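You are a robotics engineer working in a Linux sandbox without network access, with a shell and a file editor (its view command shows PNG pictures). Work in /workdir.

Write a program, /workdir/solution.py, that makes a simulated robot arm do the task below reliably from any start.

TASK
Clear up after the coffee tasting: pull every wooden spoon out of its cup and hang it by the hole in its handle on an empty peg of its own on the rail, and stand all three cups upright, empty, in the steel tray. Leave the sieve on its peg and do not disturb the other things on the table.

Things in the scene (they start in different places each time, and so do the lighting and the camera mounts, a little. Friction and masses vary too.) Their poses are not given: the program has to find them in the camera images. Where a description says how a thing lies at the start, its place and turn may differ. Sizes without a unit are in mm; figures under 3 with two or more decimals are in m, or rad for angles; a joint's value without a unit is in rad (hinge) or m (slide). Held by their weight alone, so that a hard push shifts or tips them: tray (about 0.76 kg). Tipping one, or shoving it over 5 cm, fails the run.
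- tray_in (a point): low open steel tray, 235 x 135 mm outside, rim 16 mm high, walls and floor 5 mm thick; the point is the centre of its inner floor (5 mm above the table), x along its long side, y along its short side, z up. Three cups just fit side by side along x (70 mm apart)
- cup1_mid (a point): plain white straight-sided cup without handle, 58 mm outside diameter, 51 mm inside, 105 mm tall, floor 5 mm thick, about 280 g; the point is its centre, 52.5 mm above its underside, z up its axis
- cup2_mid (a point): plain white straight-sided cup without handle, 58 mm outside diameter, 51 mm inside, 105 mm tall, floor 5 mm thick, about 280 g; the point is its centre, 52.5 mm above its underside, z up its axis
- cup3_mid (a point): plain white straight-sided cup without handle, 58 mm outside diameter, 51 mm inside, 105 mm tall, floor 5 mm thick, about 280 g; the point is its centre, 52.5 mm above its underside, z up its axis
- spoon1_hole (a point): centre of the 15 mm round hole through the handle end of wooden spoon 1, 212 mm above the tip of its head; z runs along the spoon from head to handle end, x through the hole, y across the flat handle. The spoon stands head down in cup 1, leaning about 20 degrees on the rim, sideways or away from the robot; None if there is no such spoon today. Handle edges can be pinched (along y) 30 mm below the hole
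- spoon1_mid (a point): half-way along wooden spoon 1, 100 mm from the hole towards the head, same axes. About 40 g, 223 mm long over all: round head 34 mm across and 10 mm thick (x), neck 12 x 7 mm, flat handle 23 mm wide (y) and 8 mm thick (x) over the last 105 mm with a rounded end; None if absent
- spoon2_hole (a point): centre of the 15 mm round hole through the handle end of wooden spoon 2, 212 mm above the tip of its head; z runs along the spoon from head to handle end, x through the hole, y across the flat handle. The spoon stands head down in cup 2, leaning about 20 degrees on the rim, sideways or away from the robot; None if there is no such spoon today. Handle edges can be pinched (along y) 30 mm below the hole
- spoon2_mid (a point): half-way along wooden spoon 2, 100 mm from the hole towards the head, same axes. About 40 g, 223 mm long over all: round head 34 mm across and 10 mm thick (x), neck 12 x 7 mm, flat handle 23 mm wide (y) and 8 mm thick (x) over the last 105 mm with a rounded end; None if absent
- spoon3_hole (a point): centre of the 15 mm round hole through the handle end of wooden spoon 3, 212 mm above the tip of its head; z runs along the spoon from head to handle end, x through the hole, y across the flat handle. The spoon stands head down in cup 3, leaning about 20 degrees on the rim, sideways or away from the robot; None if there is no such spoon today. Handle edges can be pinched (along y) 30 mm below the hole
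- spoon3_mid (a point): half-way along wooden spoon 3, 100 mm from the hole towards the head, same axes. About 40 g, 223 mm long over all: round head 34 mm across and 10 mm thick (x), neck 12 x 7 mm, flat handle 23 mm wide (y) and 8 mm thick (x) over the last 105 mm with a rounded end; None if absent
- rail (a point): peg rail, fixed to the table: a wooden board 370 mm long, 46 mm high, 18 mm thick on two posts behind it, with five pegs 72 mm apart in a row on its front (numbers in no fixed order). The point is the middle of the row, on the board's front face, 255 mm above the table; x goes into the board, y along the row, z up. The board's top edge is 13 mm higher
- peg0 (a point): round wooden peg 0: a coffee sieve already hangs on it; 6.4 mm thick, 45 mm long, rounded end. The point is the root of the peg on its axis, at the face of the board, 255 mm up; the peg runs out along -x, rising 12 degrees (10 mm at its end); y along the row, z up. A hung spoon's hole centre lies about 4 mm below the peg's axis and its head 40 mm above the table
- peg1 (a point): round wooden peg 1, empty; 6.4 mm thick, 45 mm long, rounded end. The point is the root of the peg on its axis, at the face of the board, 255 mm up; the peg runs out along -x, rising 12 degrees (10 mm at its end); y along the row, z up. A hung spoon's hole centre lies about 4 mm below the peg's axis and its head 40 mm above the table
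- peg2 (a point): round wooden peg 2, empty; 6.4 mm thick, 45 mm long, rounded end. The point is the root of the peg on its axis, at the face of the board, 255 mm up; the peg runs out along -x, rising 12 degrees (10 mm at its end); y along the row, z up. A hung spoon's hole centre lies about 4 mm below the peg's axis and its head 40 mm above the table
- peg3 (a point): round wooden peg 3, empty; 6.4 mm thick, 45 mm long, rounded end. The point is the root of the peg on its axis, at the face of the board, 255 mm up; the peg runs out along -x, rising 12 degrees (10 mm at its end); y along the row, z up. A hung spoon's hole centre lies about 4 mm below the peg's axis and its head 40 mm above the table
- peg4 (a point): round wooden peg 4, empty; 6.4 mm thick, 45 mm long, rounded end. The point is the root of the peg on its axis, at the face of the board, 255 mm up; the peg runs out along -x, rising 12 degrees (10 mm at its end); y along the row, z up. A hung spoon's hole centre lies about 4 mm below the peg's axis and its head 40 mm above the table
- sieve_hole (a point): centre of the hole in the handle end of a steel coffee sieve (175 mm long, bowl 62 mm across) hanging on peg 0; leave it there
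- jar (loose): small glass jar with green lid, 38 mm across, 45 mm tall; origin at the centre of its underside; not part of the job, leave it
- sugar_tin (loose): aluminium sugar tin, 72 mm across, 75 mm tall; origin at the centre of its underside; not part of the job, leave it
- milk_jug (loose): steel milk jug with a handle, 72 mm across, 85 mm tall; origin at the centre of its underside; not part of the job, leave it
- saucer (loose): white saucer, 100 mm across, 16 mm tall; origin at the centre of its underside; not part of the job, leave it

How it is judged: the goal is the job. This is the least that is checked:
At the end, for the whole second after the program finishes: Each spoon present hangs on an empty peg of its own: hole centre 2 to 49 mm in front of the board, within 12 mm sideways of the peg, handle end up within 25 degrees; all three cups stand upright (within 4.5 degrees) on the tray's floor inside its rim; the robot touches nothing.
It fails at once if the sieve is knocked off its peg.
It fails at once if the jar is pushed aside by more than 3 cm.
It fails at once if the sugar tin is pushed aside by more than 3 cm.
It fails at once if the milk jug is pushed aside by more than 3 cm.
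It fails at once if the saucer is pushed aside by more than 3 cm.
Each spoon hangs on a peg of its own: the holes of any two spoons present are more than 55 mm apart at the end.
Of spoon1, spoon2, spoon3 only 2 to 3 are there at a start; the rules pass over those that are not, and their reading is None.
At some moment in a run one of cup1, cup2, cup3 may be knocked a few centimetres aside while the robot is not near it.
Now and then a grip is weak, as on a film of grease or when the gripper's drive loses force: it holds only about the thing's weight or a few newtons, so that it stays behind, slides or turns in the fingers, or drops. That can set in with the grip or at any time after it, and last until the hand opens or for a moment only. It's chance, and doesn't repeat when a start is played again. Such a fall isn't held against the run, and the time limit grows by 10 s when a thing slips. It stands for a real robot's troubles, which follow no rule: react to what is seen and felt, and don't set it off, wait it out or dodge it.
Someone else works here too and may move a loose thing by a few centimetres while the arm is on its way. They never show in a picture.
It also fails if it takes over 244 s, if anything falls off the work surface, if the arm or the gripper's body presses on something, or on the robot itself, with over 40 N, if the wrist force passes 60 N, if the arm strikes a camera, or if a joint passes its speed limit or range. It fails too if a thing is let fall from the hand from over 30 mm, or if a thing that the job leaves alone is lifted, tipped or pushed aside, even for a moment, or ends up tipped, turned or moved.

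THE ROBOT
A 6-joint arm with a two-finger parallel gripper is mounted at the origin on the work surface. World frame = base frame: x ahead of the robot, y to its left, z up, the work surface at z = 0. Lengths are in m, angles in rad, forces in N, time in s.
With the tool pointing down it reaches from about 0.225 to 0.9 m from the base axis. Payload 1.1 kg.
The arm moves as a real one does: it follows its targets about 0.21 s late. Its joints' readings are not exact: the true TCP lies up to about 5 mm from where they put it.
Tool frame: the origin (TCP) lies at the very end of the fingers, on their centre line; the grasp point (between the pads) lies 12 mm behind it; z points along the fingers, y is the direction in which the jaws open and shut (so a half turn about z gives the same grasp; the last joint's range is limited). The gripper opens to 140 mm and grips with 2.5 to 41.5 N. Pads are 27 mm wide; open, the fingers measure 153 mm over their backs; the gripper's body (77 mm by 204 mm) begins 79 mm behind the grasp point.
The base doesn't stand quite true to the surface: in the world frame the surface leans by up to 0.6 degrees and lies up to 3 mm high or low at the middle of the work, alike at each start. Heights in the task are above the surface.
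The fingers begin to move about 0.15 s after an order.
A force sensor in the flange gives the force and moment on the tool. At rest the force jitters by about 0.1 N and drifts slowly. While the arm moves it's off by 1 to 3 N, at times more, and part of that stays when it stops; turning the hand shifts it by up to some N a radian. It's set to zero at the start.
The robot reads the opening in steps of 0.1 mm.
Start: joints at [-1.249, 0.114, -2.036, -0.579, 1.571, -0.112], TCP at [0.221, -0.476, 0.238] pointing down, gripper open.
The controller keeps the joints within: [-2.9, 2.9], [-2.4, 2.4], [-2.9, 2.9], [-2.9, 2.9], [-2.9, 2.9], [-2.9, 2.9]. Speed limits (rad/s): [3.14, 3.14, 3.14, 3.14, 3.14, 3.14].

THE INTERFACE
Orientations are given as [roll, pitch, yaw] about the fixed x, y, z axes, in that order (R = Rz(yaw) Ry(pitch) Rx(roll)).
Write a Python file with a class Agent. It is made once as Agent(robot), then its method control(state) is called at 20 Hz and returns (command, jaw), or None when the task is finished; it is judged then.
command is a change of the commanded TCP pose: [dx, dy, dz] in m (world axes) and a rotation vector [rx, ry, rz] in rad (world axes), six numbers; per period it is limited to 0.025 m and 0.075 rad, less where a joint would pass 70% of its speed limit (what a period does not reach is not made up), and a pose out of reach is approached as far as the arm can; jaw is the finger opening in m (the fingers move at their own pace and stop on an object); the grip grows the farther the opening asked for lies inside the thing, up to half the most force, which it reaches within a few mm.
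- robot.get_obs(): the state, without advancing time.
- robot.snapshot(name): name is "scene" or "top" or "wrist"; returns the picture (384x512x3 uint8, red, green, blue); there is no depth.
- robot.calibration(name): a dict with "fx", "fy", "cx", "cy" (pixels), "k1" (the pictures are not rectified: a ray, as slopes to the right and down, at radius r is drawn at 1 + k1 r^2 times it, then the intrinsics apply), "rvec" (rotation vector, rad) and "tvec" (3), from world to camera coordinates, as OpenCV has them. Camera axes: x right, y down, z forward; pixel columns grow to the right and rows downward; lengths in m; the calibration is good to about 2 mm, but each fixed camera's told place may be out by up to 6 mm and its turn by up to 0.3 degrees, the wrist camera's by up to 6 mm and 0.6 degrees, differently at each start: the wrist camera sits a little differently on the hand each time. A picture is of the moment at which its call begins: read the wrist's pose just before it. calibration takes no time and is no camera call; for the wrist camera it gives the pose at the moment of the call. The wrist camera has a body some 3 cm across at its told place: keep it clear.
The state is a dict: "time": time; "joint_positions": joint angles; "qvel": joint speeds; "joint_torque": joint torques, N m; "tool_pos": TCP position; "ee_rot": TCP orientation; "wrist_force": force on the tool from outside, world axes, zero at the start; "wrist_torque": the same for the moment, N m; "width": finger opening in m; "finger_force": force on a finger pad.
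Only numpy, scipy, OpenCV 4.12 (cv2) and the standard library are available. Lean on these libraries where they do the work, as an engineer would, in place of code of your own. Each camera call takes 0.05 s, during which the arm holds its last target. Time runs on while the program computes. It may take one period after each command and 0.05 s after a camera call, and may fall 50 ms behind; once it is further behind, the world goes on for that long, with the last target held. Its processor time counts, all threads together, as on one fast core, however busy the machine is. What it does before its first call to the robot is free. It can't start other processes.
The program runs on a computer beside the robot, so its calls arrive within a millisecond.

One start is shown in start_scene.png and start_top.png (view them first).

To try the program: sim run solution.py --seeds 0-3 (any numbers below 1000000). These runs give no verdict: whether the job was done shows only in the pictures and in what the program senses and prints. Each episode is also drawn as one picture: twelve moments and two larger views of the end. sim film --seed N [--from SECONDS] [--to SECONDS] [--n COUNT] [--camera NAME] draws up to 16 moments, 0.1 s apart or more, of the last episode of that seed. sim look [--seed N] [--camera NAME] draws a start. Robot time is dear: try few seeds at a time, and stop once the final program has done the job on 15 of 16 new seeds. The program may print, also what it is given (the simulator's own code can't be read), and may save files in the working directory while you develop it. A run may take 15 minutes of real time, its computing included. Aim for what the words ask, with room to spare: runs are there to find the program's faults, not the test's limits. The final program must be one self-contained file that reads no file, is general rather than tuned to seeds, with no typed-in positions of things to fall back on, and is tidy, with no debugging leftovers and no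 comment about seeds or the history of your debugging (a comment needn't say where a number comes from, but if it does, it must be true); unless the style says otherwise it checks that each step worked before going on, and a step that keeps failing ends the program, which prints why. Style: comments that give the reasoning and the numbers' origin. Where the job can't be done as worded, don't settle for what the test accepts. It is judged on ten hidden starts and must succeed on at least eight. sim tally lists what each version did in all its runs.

View /workdir/start_scene.png

View /workdir/start_top.png

```bash
cd /workdir; ls -la; sim --help; sim run --help; sim film --help; sim look --help; nproc; python3 -V; python3 -c "import numpy, scipy, cv2; print(numpy.__version__, scipy.__version__, cv2.__version__)"
```

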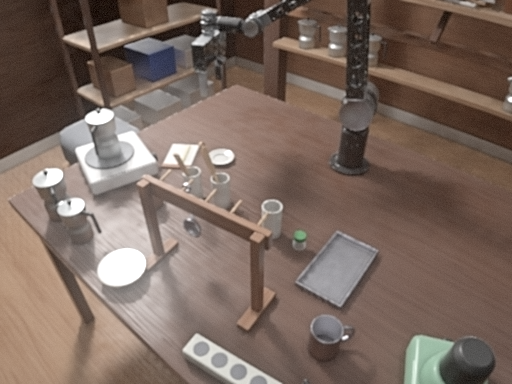

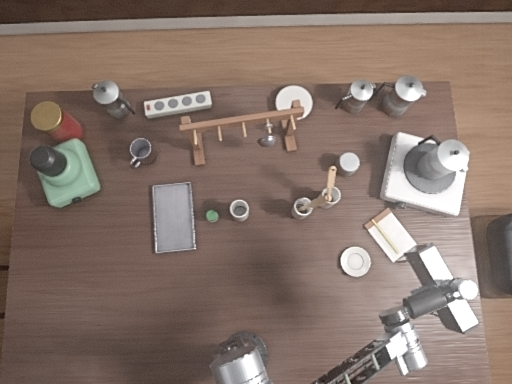

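```text
total 560
drwxr-xr-x  3 agent agent   4096 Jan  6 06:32 .
drwxr-xr-x 23 root  root    4096 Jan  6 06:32 ..
drwxr-xr-x  2 agent agent   4096 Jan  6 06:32 pics
-rw-r--r--  1 agent agent 293768 Jan  1  1970 start_scene.png
-rw-r--r--  1 agent agent 265333 Jan  1  1970 start_top.png
usage: sim [-h] {run,look,film,tally} ...

positional arguments:
  {run,look,film,tally}

options:
  -h, --help            show this help message and exit
usage: sim run [-h] [--seeds SEEDS] [--film] program

positional arguments:
  program

options:
  -h, --help     show this help message and exit
  --seeds SEEDS
  --film
usage: sim film [-h] [--seed SEED] [--from START] [--to STOP] [--n N]
                [--camera CAMERA]

options:
  -h, --help       show this help message and exit
  --seed SEED
  --from START
  --to STOP
  --n N
  --camera CAMERA
usage: sim look [-h] [--seed SEED] [--camera CAMERA]

options:
  -h, --help       show this help message and exit
  --seed SEED
  --camera CAMERA
4
Python 3.13.15
2.3.5 1.16.1 4.12.0
```

```bash
cd /workdir; for s in 0 1 2 3; do sim look --seed $s --camera top; done; sim look --seed 0 --camera wrist; sim look --seed 0; ls -la pics; sim tally
```

```text
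picture: /workdir/pics/look_1.png
picture: /workdir/pics/look_2.png
picture: /workdir/pics/look_3.png
picture: /workdir/pics/look_4.png
picture: /workdir/pics/look_5.png
picture: /workdir/pics/look_6.png
total 1640
drwxr-xr-x 2 agent agent   4096 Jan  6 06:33 .
drwxr-xr-x 3 agent agent   4096 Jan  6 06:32 ..
-rw-r--r-- 1 agent agent 274902 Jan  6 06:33 look_1.png
-rw-r--r-- 1 agent agent 276523 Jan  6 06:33 look_2.png
-rw-r--r-- 1 agent agent 274810 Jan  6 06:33 look_3.png
-rw-r--r-- 1 agent agent 271682 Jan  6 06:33 look_4.png
-rw-r--r-- 1 agent agent 260026 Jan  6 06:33 look_5.png
-rw-r--r-- 1 agent agent 295829 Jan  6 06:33 look_6.png
no runs yet
```

```bash
cd /workdir; mkdir -p dev data; cat > dev/mont.py <<'E'
import sys,cv2,numpy as np
out=sys.argv[1]; cols=int(sys.argv[2]); sc=float(sys.argv[3])
ims=[cv2.resize(cv2.imread(f),None,fx=sc,fy=sc,interpolation=cv2.INTER_CUBIC) for f in sys.argv[4:]]
while len(ims)%cols: ims.append(np.zeros_like(ims[0]))
cv2.imwrite(out,np.vstack([np.hstack(ims[i:i+cols]) for i in range(0,len(ims),cols)]))
E
python3 dev/mont.py dev/m.png 2 1.8 pics/look_[1-4].png; python3 dev/mont.py dev/m2.png 2 1.8 pics/look_[56].png
```

View /workdir/dev/m.png

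View /workdir/dev/m2.png

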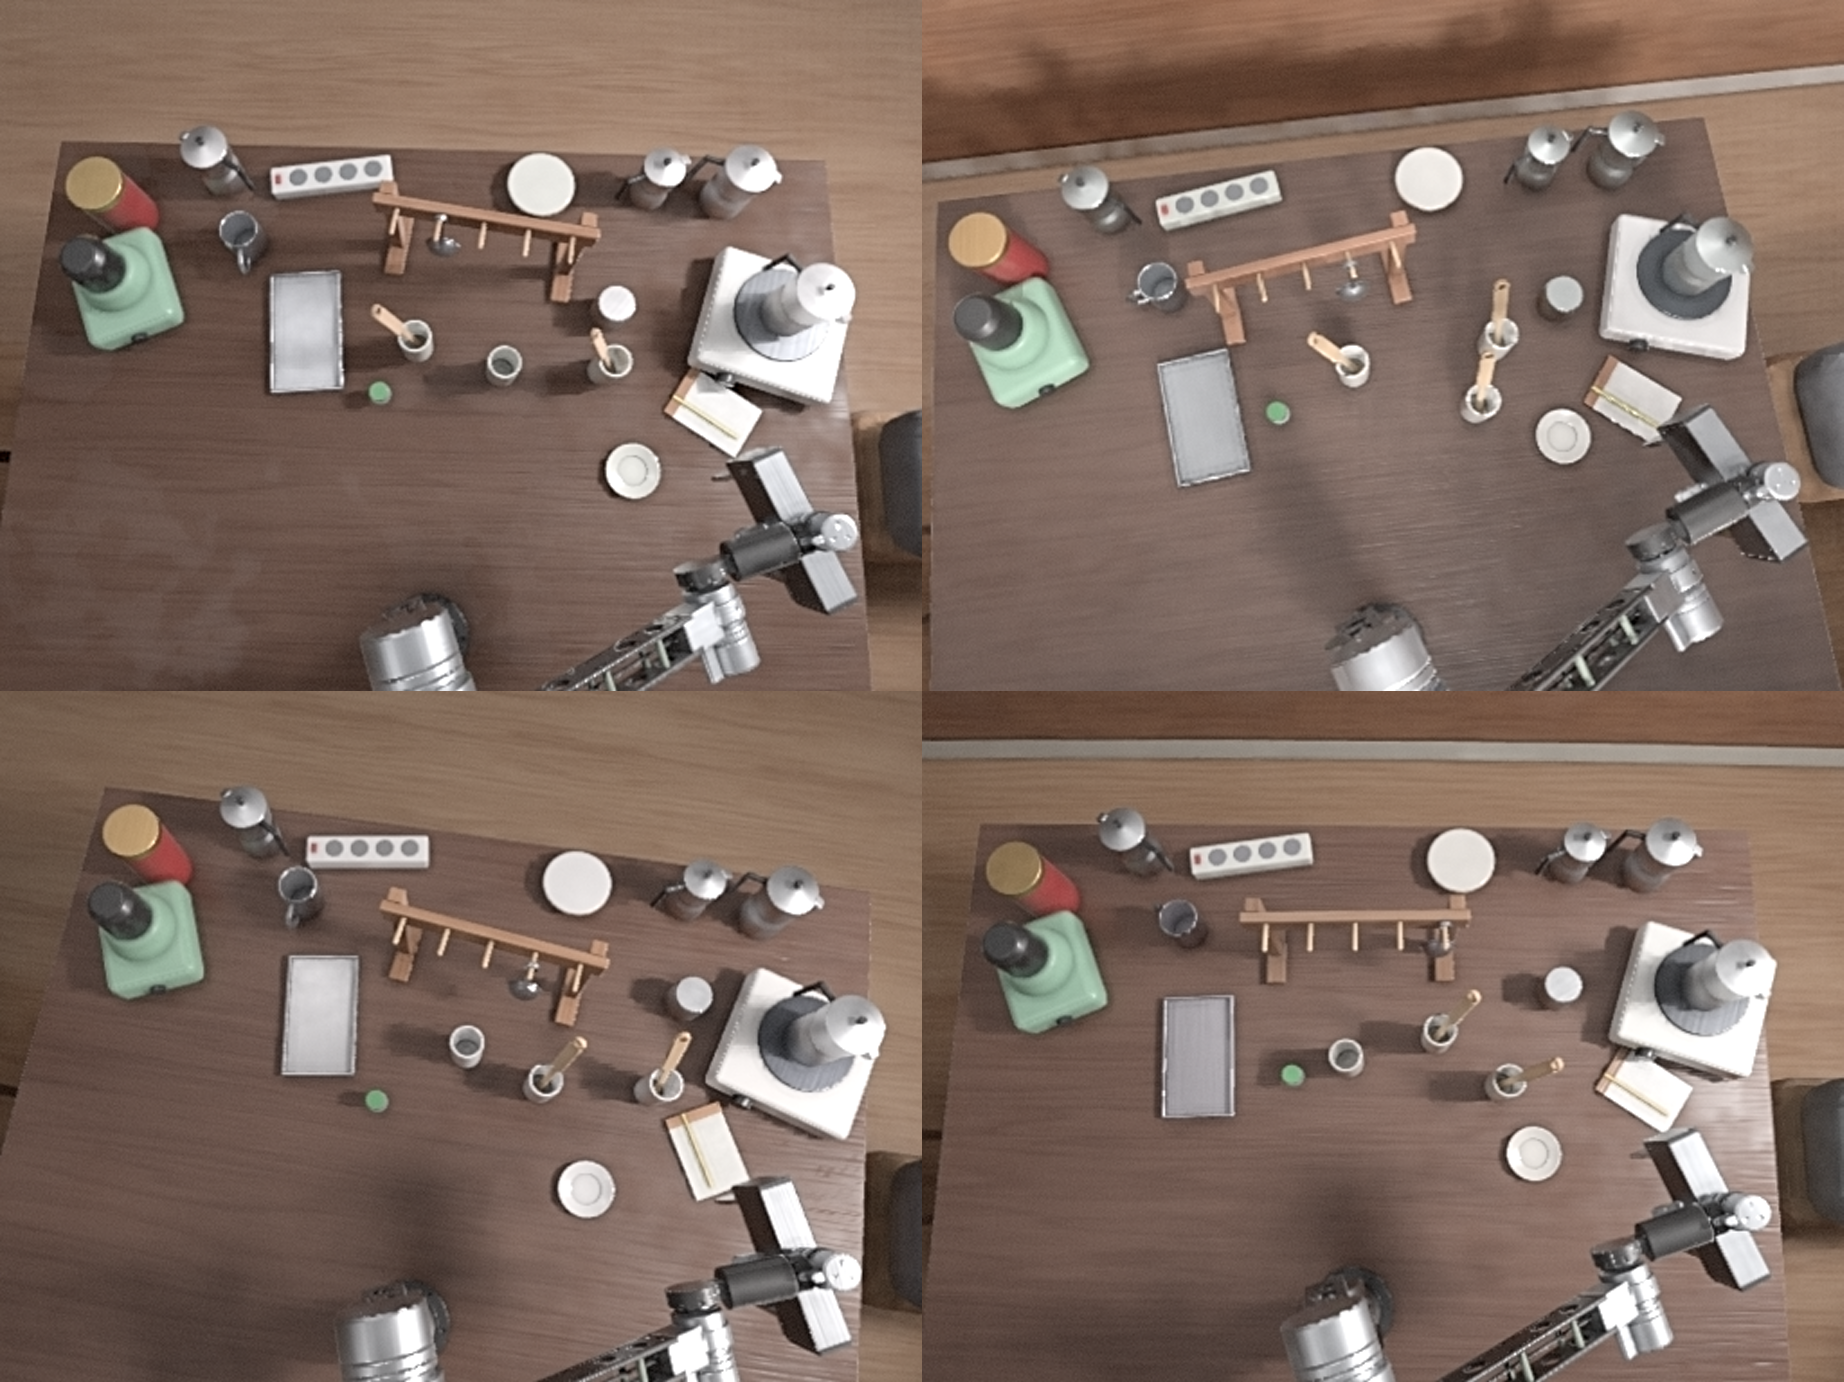

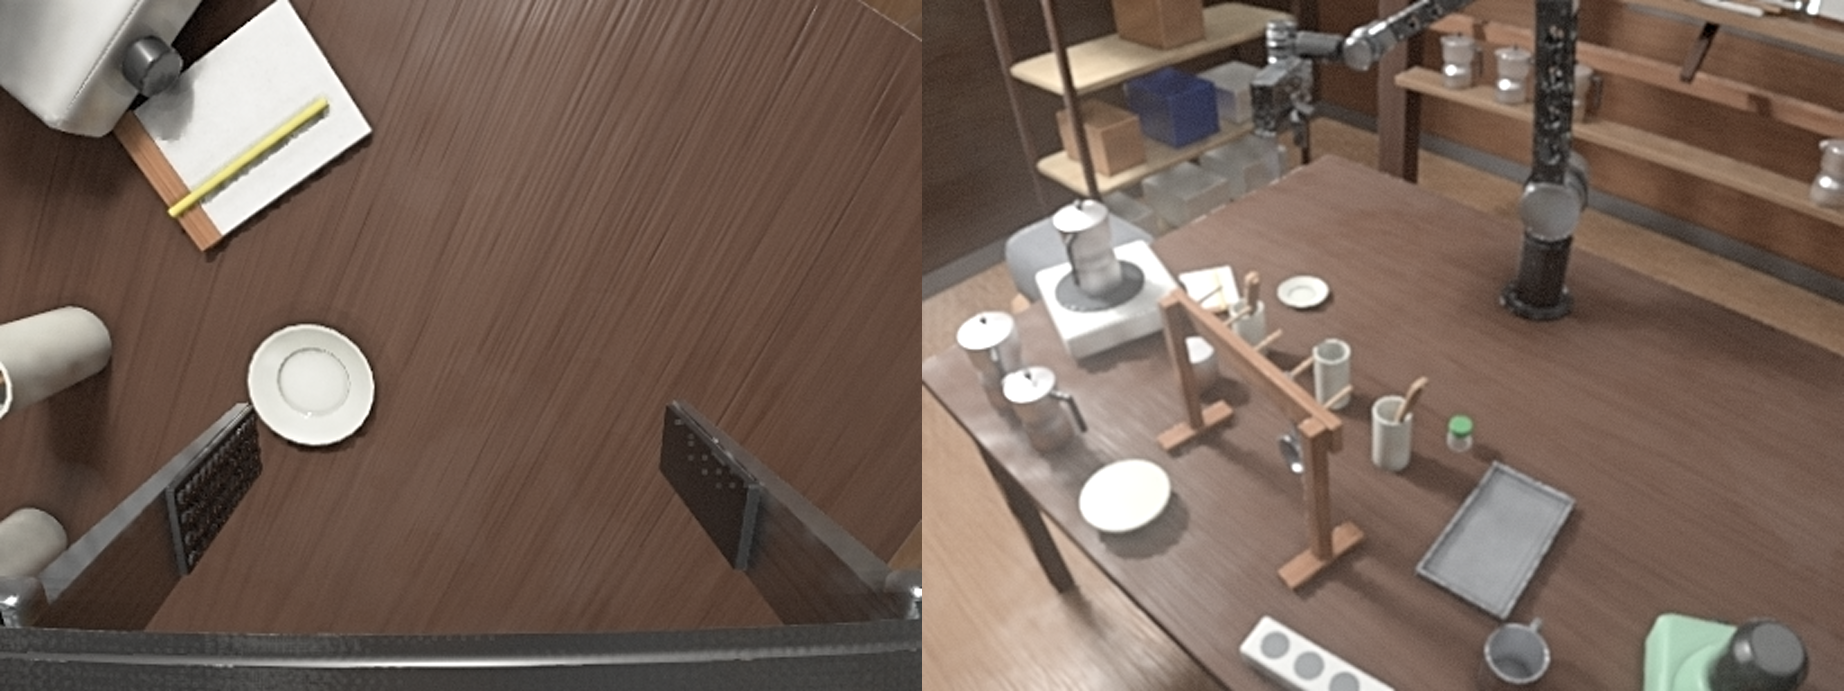

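```bash
cd /workdir; cat > dev/probe0.py <<'E'
import numpy as np, cv2, pickle, time, os
from scipy.spatial.transform import Rotation as Ro
class Agent:
    def __init__(s, robot):
        s.r=robot; s.g=s.main(); s.log=[]
    def control(s, st):
        s.st=st; s.log.append(st)
        return next(s.g,None)
    def main(s):
        print(s.st); print(os.getcwd())
        R=Ro.from_euler('xyz',s.st['ee_rot']).as_matrix(); p=np.array(s.st['tool_pos'])
        for n in ('top','scene','wrist'):
            c=s.r.calibration(n); Rc=Ro.from_rotvec(c['rvec']).as_matrix(); C=-Rc.T@np.array(c['tvec'])
            print(n,c,'C',C,'axes',Rc)
        print('in tool', R.T@(C-p), R.T@Rc.T); print(R)
        rng=np.random.default_rng(0)
        for d,n in (([0,0,.01,0,0,0],15),([0,0,0,0,0,.05],10),([0,0,0,.04,0,0],10),([0,0,0,0,.04,0],10),([0.01,0.01,0,0,0,0],15),([0,0,0,-.04,0,0],18),([0,0.01,0,0,-.04,0],18),([0,0.01,0,0,0,0.03],18)):
            for i in range(n): yield d,0.14
            for i in range(10): yield [0]*6,0.14
        for i in range(40): yield [0]*6,0.0
        for i in range(40): yield [0]*6,0.14
        pickle.dump(s.log,open('/workdir/data/probe0.pkl','wb'))
E
sim run dev/probe0.py --seeds 0
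```

```text
seed 0: ran (15.0 s)
  peaks (forces smoothed over 0.04 s; joint_speed as a share of its limit): {'wrist_N': 1.19, 'joint_speed': 0.31}
  printed:
    {'time': 0.0, 'joint_positions': array([-1.24900851,  0.11381314, -2.0369743 , -0.5777543 ,  1.57080086,
           -0.11201998]), 'qvel': array([ 0.00076323, -0.00045329, -0.00171257, -0.00061888, -0.00127218,
           -0.00014536]), 'joint_torque': array([ 5.22168527e-02, -1.45036863e+01,  1.02937130e+01, -2.20105106e+00,
           -1.03210102e-02,  1.91510561e-02]), 'tool_pos': array([ 0.22041862, -0.47562867,  0.23772045]), 'ee_rot': array([-3.14133810e+00,  2.22228727e-03, -1.13698825e+00]), 'wrist_force': array([0., 0., 0.]), 'wrist_torque': array([-8.21015035e-05, -1.15519438e-03,  6.98789097e-04]), 'finger_force': 0.0, 'width': 0.13968}
    /workdir
    top {'fx': 378.6489873338527, 'fy': 378.6489873338527, 'cx': 252.05648501653815, 'cy': 192.60132342818787, 'k1': -0.026574937101913575, 'rvec': array([ 2.13878226, -2.09046091,  0.21324631]), 'tvec': array([-0.04910881,  0.51842385,  1.21612167])} C [ 0.26504201 -0.04129647  1.29544364] axes [[ 0.02270698 -0.99974119  0.00139313]
     [-0.97943039 -0.02252509 -0.20052116]
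     [ 0.20050064  0.00318875 -0.97968838]]
    scene {'fx': 395.97873358002863, 'fy': 395.97873358002863, 'cx': 248.6346902944274, 'cy': 195.41959072335163, 'k1': -0.1274185205027568, 'rvec': array([ 1.08283707,  2.31675412, -1.06950494]), 'tvec': array([ 0.34181792, -0.10496079,  1.45955832])} C [1.13535256 0.48405723 0.8572222 ] axes [[-0.63756488  0.77032251  0.01068896]
     [ 0.49153748  0.41743103 -0.76429199]
     [-0.59321323 -0.4820317  -0.64478175]]
    wrist {'fx': 298.44762254989934, 'fy': 298.44762254989934, 'cx': 255.36098969906087, 'cy': 190.98400346701362, 'k1': -0.047916144306080925, 'rvec': array([-0.65901167,  2.98696529,  0.40331445]), 'tvec': array([-0.00108822,  0.47071407,  0.55465146])} C [ 0.25125053 -0.54578909  0.41012022] axes [[-0.90723782 -0.42061602 -0.00130555]
     [-0.40589979  0.87467366  0.26493648]
     [-0.1102946   0.24089032 -0.96426498]]
    in tool [ 0.07623783  0.00147054 -0.17257001] [[ 3.19435811e-04 -9.64852029e-01 -2.62793568e-01]
     [ 9.99999397e-01  5.84218770e-04 -9.29433124e-04]
     [ 1.05029437e-03 -2.62793113e-01  9.64851634e-01]]
    [[ 4.20328143e-01 -9.07371896e-01 -7.03120543e-04]
     [-9.07369447e-01 -4.20328654e-01  2.12343333e-03]
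     [-2.22228544e-03 -2.54548689e-04 -9.99997498e-01]]
seed 0 drawn, picture: /workdir/pics/film_1_0.png
1 run
```

View /workdir/pics/film_1_0.png

```bash
cd /workdir; cat > dev/kin.py <<'E'
import pickle,numpy as np
from scipy.spatial.transform import Rotation as Ro
np.set_printoptions(precision=4,suppress=True,linewidth=200)
L=pickle.load(open('data/probe0.pkl','rb'))
for s in L[::4]: print('%.2f'%s['time'],s['joint_positions'],s['tool_pos'],s['ee_rot'],s['wrist_force'],'%.4f'%s['width'],'%.1f'%s['finger_force'])
E
python3 dev/kin.py
```

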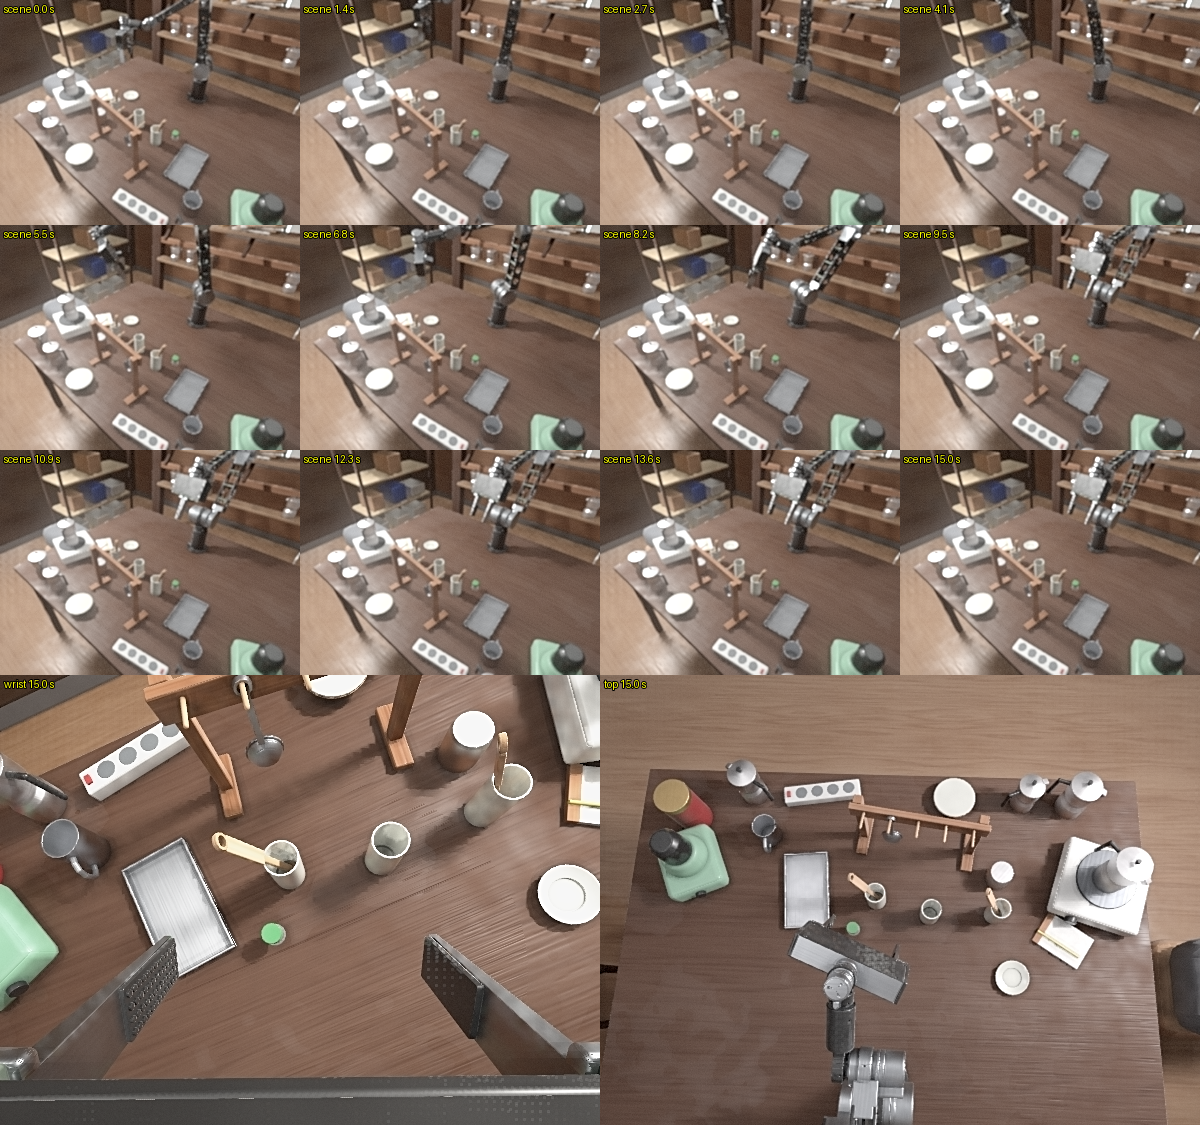

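```text
0.00 [-1.249   0.1138 -2.037  -0.5778  1.5708 -0.112 ] [ 0.2204 -0.4756  0.2377] [-3.1413  0.0022 -1.137 ] [0. 0. 0.] 0.1397 0.0
0.20 [-1.249   0.103  -2.024  -0.5502  1.5708 -0.112 ] [ 0.2202 -0.4749  0.2453] [-3.1409  0.006  -1.137 ] [-1.1492  0.7866 -1.628 ] 0.1397 0.0
0.40 [-1.249   0.0631 -1.9679 -0.4587  1.5708 -0.112 ] [ 0.2207 -0.4763  0.2793] [-3.1414  0.0015 -1.137 ] [-0.7152 -0.0385  0.1065] 0.1397 0.0
0.60 [-1.249   0.0256 -1.896  -0.3505  1.5708 -0.112 ] [ 0.2208 -0.4766  0.3184] [-3.1415  0.0003 -1.137 ] [-0.6499 -0.2629 -0.5128] 0.1397 0.0
0.80 [-1.249  -0.0021 -1.8145 -0.2415  1.5708 -0.112 ] [ 0.2208 -0.4767  0.3582] [-3.1416  0.0001 -1.137 ] [-0.5474  0.3979 -0.8297] 0.1397 0.0
1.00 [-1.249  -0.0155 -1.761  -0.1775  1.5708 -0.112 ] [ 0.2208 -0.4768  0.3835] [ 3.1413 -0.0028 -1.137 ] [ 0.1528  0.3773 -0.4261] 0.1397 0.0
1.20 [-1.249  -0.0162 -1.7516 -0.1631  1.5708 -0.112 ] [ 0.2206 -0.4761  0.3866] [-3.1414  0.0015 -1.137 ] [ 0.2586  0.3975 -0.7216] 0.1397 0.0
1.40 [-1.249  -0.0166 -1.7492 -0.1607  1.5708 -0.135 ] [ 0.2206 -0.4762  0.3878] [-3.1414  0.001  -1.114 ] [-0.2093  1.0696 -1.0402] 0.1397 0.0
1.60 [-1.249  -0.0168 -1.7488 -0.1603  1.5708 -0.2756] [ 0.2206 -0.4762  0.388 ] [-3.1413  0.0009 -0.9734] [-1.4532  1.1312 -0.7221] 0.1397 0.0
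1.80 [-1.249  -0.0168 -1.7488 -0.1602  1.5708 -0.4639] [ 0.2206 -0.4762  0.388 ] [-3.1411  0.0009 -0.7851] [-3.4301  0.1361 -0.721 ] 0.1397 0.0
2.00 [-1.249  -0.0168 -1.7488 -0.1602  1.5708 -0.5799] [ 0.2206 -0.4762  0.388 ] [-3.141   0.0008 -0.6691] [-4.1141  0.1184 -0.7644] 0.1397 0.0
2.20 [-1.249  -0.0168 -1.7485 -0.1602  1.5708 -0.6065] [ 0.2206 -0.4763  0.3882] [-3.1412  0.0005 -0.6425] [-4.7849  0.1662 -1.1007] 0.1397 0.0
2.40 [-1.2502 -0.0124 -1.7357 -0.1369  1.5762 -0.6138] [ 0.2209 -0.4751  0.3891] [-3.1283  0.0096 -0.6363] [-4.7941  0.6075 -0.9983] 0.1397 0.0
2.60 [-1.2645  0.0417 -1.6412  0.0103  1.6087 -0.6323] [ 0.2213 -0.4757  0.3895] [-3.0386  0.0763 -0.6306] [-4.6933 -0.2462  0.5557] 0.1397 0.0
2.80 [-1.2824  0.123  -1.5138  0.203   1.6478 -0.6585] [ 0.2212 -0.4763  0.389 ] [-2.9153  0.1655 -0.6155] [-4.1074 -0.2655  1.657 ] 0.1397 0.0
3.00 [-1.293   0.1793 -1.4331  0.3208  1.6701 -0.6754] [ 0.2211 -0.477   0.3881] [-2.8356  0.2206 -0.6017] [-4.5334 -0.7997  2.8249] 0.1397 0.0
3.20 [-1.2952  0.1883 -1.4173  0.3465  1.6753 -0.6792] [ 0.2209 -0.4761  0.389 ] [-2.8185  0.2307 -0.5984] [-4.37   -0.7076  2.9444] 0.1397 0.0
3.40 [-1.2923  0.1933 -1.4094  0.3571  1.6626 -0.6678] [ 0.2194 -0.4763  0.389 ] [-2.8254  0.2477 -0.6029] [-5.4305 -0.6135  3.4817] 0.1397 0.0
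3.60 [-1.2553  0.2207 -1.3697  0.4015  1.5794 -0.5906] [ 0.2193 -0.4763  0.3887] [-2.8904  0.3418 -0.623 ] [-4.7781 -0.5696  2.6545] 0.1397 0.0
3.80 [-1.2071  0.262  -1.3149  0.4721  1.4728 -0.4858] [ 0.2197 -0.4762  0.3884] [-2.9866  0.4639 -0.6607] [-3.7316 -0.8858  4.3305] 0.1397 0.0
4.00 [-1.1775  0.2914 -1.2794  0.521   1.4092 -0.42  ] [ 0.2206 -0.4764  0.3878] [-3.0536  0.5368 -0.6902] [-4.1293  0.0911  3.9521] 0.1397 0.0
4.20 [-1.1717  0.2958 -1.2722  0.5318  1.3947 -0.4048] [ 0.2203 -0.4764  0.3887] [-3.0715  0.5509 -0.6992] [-3.4668 -0.0997  4.1485] 0.1397 0.0
4.40 [-1.1631  0.2952 -1.2731  0.534   1.396  -0.3937] [ 0.2242 -0.4735  0.3885] [-3.0758  0.5534 -0.703 ] [-5.1134 -1.4319  3.8819] 0.1397 0.0
4.60 [-1.1015  0.2733 -1.2996  0.5386  1.4269 -0.3415] [ 0.2538 -0.4446  0.3884] [-3.0751  0.5541 -0.7012] [-3.2823 -0.3997  4.0178] 0.1397 0.0
4.80 [-1.0175  0.2518 -1.3235  0.5439  1.4697 -0.2704] [ 0.2924 -0.4064  0.3887] [-3.0754  0.5532 -0.6998] [-4.0221 -1.0503  3.4227] 0.1397 0.0
5.00 [-0.928   0.2405 -1.3359  0.5486  1.5165 -0.1944] [ 0.3321 -0.3667  0.3888] [-3.0754  0.553  -0.6994] [-3.1307 -1.3321  3.7938] 0.1397 0.0
5.20 [-0.8564  0.2387 -1.3376  0.5513  1.5531 -0.1359] [ 0.3629 -0.3351  0.3887] [-3.0749  0.5534 -0.6965] [-3.0082 -0.6968  3.3924] 0.1397 0.0
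5.40 [-0.8414  0.2387 -1.338   0.5518  1.5624 -0.1204] [ 0.3693 -0.328   0.3885] [-3.0751  0.5542 -0.6997] [-3.6944 -0.2174  3.5689] 0.1397 0.0
5.60 [-0.839   0.2375 -1.3403  0.55    1.5625 -0.1148] [ 0.3699 -0.3269  0.3882] [-3.0786  0.5539 -0.7039] [-3.9628 -0.9404  3.9146] 0.1397 0.0
5.80 [-0.8177  0.1978 -1.395   0.4697  1.518  -0.0656] [ 0.3701 -0.327   0.3876] [ 3.124   0.494  -0.7433] [-3.4551 -0.3952  3.1211] 0.1397 0.0
6.00 [-0.7804  0.1362 -1.4813  0.3464  1.4403  0.0106] [ 0.3701 -0.3264  0.3881] [ 3.0068  0.3917 -0.7918] [-2.7045  0.5422  2.1862] 0.1397 0.0
6.20 [-0.7368  0.0786 -1.5722  0.2189  1.347   0.091 ] [ 0.3701 -0.3264  0.3881] [ 2.8915  0.2775 -0.8291] [-3.1662 -0.2994  0.8757] 0.1397 0.0
6.40 [-0.6893  0.0292 -1.6619  0.0957  1.2421  0.1703] [ 0.3701 -0.3264  0.3881] [ 2.7825  0.1584 -0.8524] [-3.5624 -0.4287 -1.0521] 0.1397 0.0
6.60 [-0.6503 -0.0038 -1.7304  0.0055  1.1573  0.2291] [ 0.37   -0.3254  0.388 ] [ 2.7041  0.0664 -0.8602] [-3.598 -0.365 -1.886] 0.1397 0.0
6.80 [-0.6411 -0.0097 -1.7457 -0.0185  1.1338  0.2446] [ 0.3705 -0.3263  0.3884] [ 2.6838  0.0404 -0.8625] [-3.8799 -0.1096 -2.2628] 0.1397 0.0
7.00 [-0.6392 -0.0124 -1.7513 -0.0269  1.1318  0.2478] [ 0.3708 -0.3259  0.3882] [ 2.683   0.0332 -0.8632] [-3.4316 -0.8682 -2.3846] 0.1397 0.0
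7.20 [-0.6249 -0.0784 -1.8258 -0.1056  1.1863  0.2585] [ 0.371  -0.3031  0.3878] [ 2.7518 -0.0271 -0.8643] [-3.1483 -0.4371 -2.1846] 0.1397 0.0
7.40 [-0.5994 -0.1858 -1.9424 -0.2289  1.2695  0.2847] [ 0.3708 -0.266   0.3888] [ 2.8634 -0.1249 -0.8731] [-2.8129 -0.4698 -1.3218] 0.1397 0.0
7.60 [-0.5667 -0.2957 -2.0656 -0.3641  1.3515  0.3273] [ 0.3709 -0.2265  0.389 ] [ 2.9867 -0.2265 -0.8946] [-1.8019 -0.3777 -3.0777] 0.1397 0.0
7.80 [-0.524  -0.4    -2.1886 -0.5093  1.4216  0.388 ] [ 0.3711 -0.1867  0.3891] [ 3.1173 -0.3256 -0.93  ] [-1.4272 -0.1394 -2.3091] 0.1397 0.0
8.00 [-0.4817 -0.4761 -2.2839 -0.628   1.4643  0.445 ] [ 0.3701 -0.1552  0.3888] [-3.0598 -0.3966 -0.9643] [-2.1879  0.0333 -2.4168] 0.1397 0.0
8.20 [-0.4713 -0.4907 -2.3054 -0.6591  1.4751  0.4608] [ 0.3706 -0.148   0.3887] [-3.0311 -0.4117 -0.9754] [-1.3677 -0.507  -2.3274] 0.1397 0.0
8.40 [-0.4681 -0.4931 -2.3096 -0.6643  1.4774  0.4633] [ 0.3709 -0.1461  0.3883] [-3.0262 -0.4133 -0.9754] [-1.5754 -1.3965 -1.9623] 0.1397 0.0
8.60 [-0.4193 -0.5186 -2.3215 -0.6545  1.4864  0.4448] [ 0.3712 -0.1227  0.3886] [-3.0245 -0.4149 -0.9068] [-1.2884 -1.7134 -3.0926] 0.1397 0.0
8.80 [-0.3357 -0.5515 -2.3351 -0.6386  1.4977  0.4199] [ 0.3714 -0.0854  0.3891] [-3.0236 -0.4162 -0.7963] [-2.0006 -0.264  -2.9977] 0.1397 0.0
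9.00 [-0.2404 -0.5745 -2.3443 -0.6265  1.5074  0.3985] [ 0.3715 -0.0459  0.3892] [-3.0235 -0.4165 -0.6776] [-4.0749 -1.6504 -1.6536] 0.1397 0.0
9.20 [-0.1395 -0.5846 -2.3484 -0.6217  1.5152  0.3812] [ 0.3715 -0.006   0.3892] [-3.0235 -0.4166 -0.5578] [-4.4219 -1.7891 -2.8752] 0.1397 0.0
9.40 [-0.059  -0.585  -2.3486 -0.6216  1.5207  0.3696] [0.3708 0.0252 0.3891] [-3.0236 -0.4161 -0.4644] [-6.1985 -1.1064 -2.0611] 0.1397 0.0
9.60 [-0.0408 -0.5837 -2.3486 -0.6216  1.5217  0.3663] [0.3705 0.0322 0.3886] [-3.0246 -0.4149 -0.4424] [-5.3904 -1.6953 -2.0039] 0.1397 0.0
9.80 [-0.0384 -0.5827 -2.3486 -0.6216  1.5219  0.3657] [0.3705 0.0331 0.3882] [-3.0251 -0.414  -0.4392] [-5.556  -1.8293 -2.4162] 0.1397 0.0
10.00 [-0.0376 -0.5825 -2.3486 -0.6218  1.522   0.3656] [0.3706 0.0334 0.3882] [-3.0251 -0.4139 -0.4383] [-5.5795 -2.0771 -2.1808] 0.1161 0.0
10.20 [-0.0371 -0.5824 -2.3486 -0.622   1.522   0.3656] [0.3706 0.0336 0.3882] [-3.025  -0.414  -0.4378] [-5.6544 -1.9203 -2.1237] 0.0729 0.0
10.40 [-0.037  -0.5824 -2.3486 -0.622   1.5221  0.3656] [0.3706 0.0336 0.3882] [-3.025  -0.414  -0.4377] [-5.5987 -1.8578 -2.1205] 0.0292 0.0
10.60 [-0.0369 -0.5824 -2.3486 -0.6223  1.5221  0.3655] [0.3706 0.0337 0.3883] [-3.0249 -0.4143 -0.4376] [-5.3772 -1.7652 -1.8779] 0.0010 0.0
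10.80 [-0.0369 -0.5824 -2.3486 -0.6223  1.522   0.3655] [0.3706 0.0337 0.3883] [-3.0249 -0.4143 -0.4376] [-5.6226 -1.8031 -2.2003] 0.0004 0.0
11.00 [-0.0369 -0.5824 -2.3486 -0.6223  1.522   0.3655] [0.3706 0.0337 0.3883] [-3.0249 -0.4143 -0.4376] [-5.3843 -1.7847 -2.2326] 0.0004 0.0
11.20 [-0.0369 -0.5824 -2.3484 -0.6223  1.522   0.3655] [0.3707 0.0337 0.3884] [-3.0248 -0.4145 -0.4376] [-5.6183 -1.7007 -2.3065] 0.0004 0.0
11.40 [-0.0369 -0.5824 -2.3482 -0.6223  1.5221  0.3655] [0.3707 0.0337 0.3885] [-3.0248 -0.4146 -0.4376] [-5.8986 -1.8688 -2.1248] 0.0004 0.0
11.60 [-0.0369 -0.5824 -2.3482 -0.6223  1.522   0.3655] [0.3707 0.0337 0.3885] [-3.0248 -0.4146 -0.4376] [-5.8787 -1.8078 -2.3854] 0.0004 0.0
11.80 [-0.0369 -0.5824 -2.3482 -0.6223  1.522   0.3655] [0.3707 0.0337 0.3885] [-3.0248 -0.4146 -0.4376] [-5.6334 -1.7291 -2.2652] 0.0004 0.0
12.00 [-0.0369 -0.5824 -2.3482 -0.6223  1.522   0.3655] [0.3707 0.0337 0.3885] [-3.0248 -0.4146 -0.4376] [-5.7561 -1.7197 -2.3122] 0.0240 0.0
12.20 [-0.0369 -0.5824 -2.3482 -0.6223  1.5221  0.3655] [0.3707 0.0337 0.3885] [-3.0248 -0.4146 -0.4376] [-5.643  -1.7346 -2.3327] 0.0672 0.0
12.40 [-0.0369 -0.5824 -2.3482 -0.6223  1.522   0.3655] [0.3707 0.0337 0.3885] [-3.0248 -0.4146 -0.4376] [-5.802  -1.7043 -2.2866] 0.1109 0.0
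12.60 [-0.0369 -0.5824 -2.3482 -0.6222  1.5221  0.3655] [0.3707 0.0337 0.3885] [-3.0248 -0.4146 -0.4376] [-5.5272 -1.8028 -2.3491] 0.1387 0.0
12.80 [-0.0369 -0.5824 -2.3482 -0.6223  1.522   0.3655] [0.3707 0.0337 0.3885] [-3.0248 -0.4146 -0.4376] [-5.728  -1.6127 -2.2935] 0.1397 0.0
13.00 [-0.0369 -0.5824 -2.3482 -0.6223  1.5221  0.3655] [0.3707 0.0337 0.3885] [-3.0248 -0.4146 -0.4376] [-5.6532 -1.7439 -2.4765] 0.1397 0.0
13.20 [-0.0369 -0.5824 -2.3482 -0.6223  1.5221  0.3655] [0.3707 0.0337 0.3885] [-3.0248 -0.4146 -0.4376] [-5.6279 -1.6565 -2.2985] 0.1397 0.0
13.40 [-0.0369 -0.5824 -2.3482 -0.6223  1.522   0.3655] [0.3707 0.0337 0.3885] [-3.0248 -0.4146 -0.4376] [-5.8055 -1.7216 -2.3751] 0.1397 0.0
13.60 [-0.0369 -0.5824 -2.3482 -0.6223  1.522   0.3655] [0.3707 0.0337 0.3885] [-3.0248 -0.4146 -0.4376] [-5.8604 -1.7895 -2.3366] 0.1397 0.0
```

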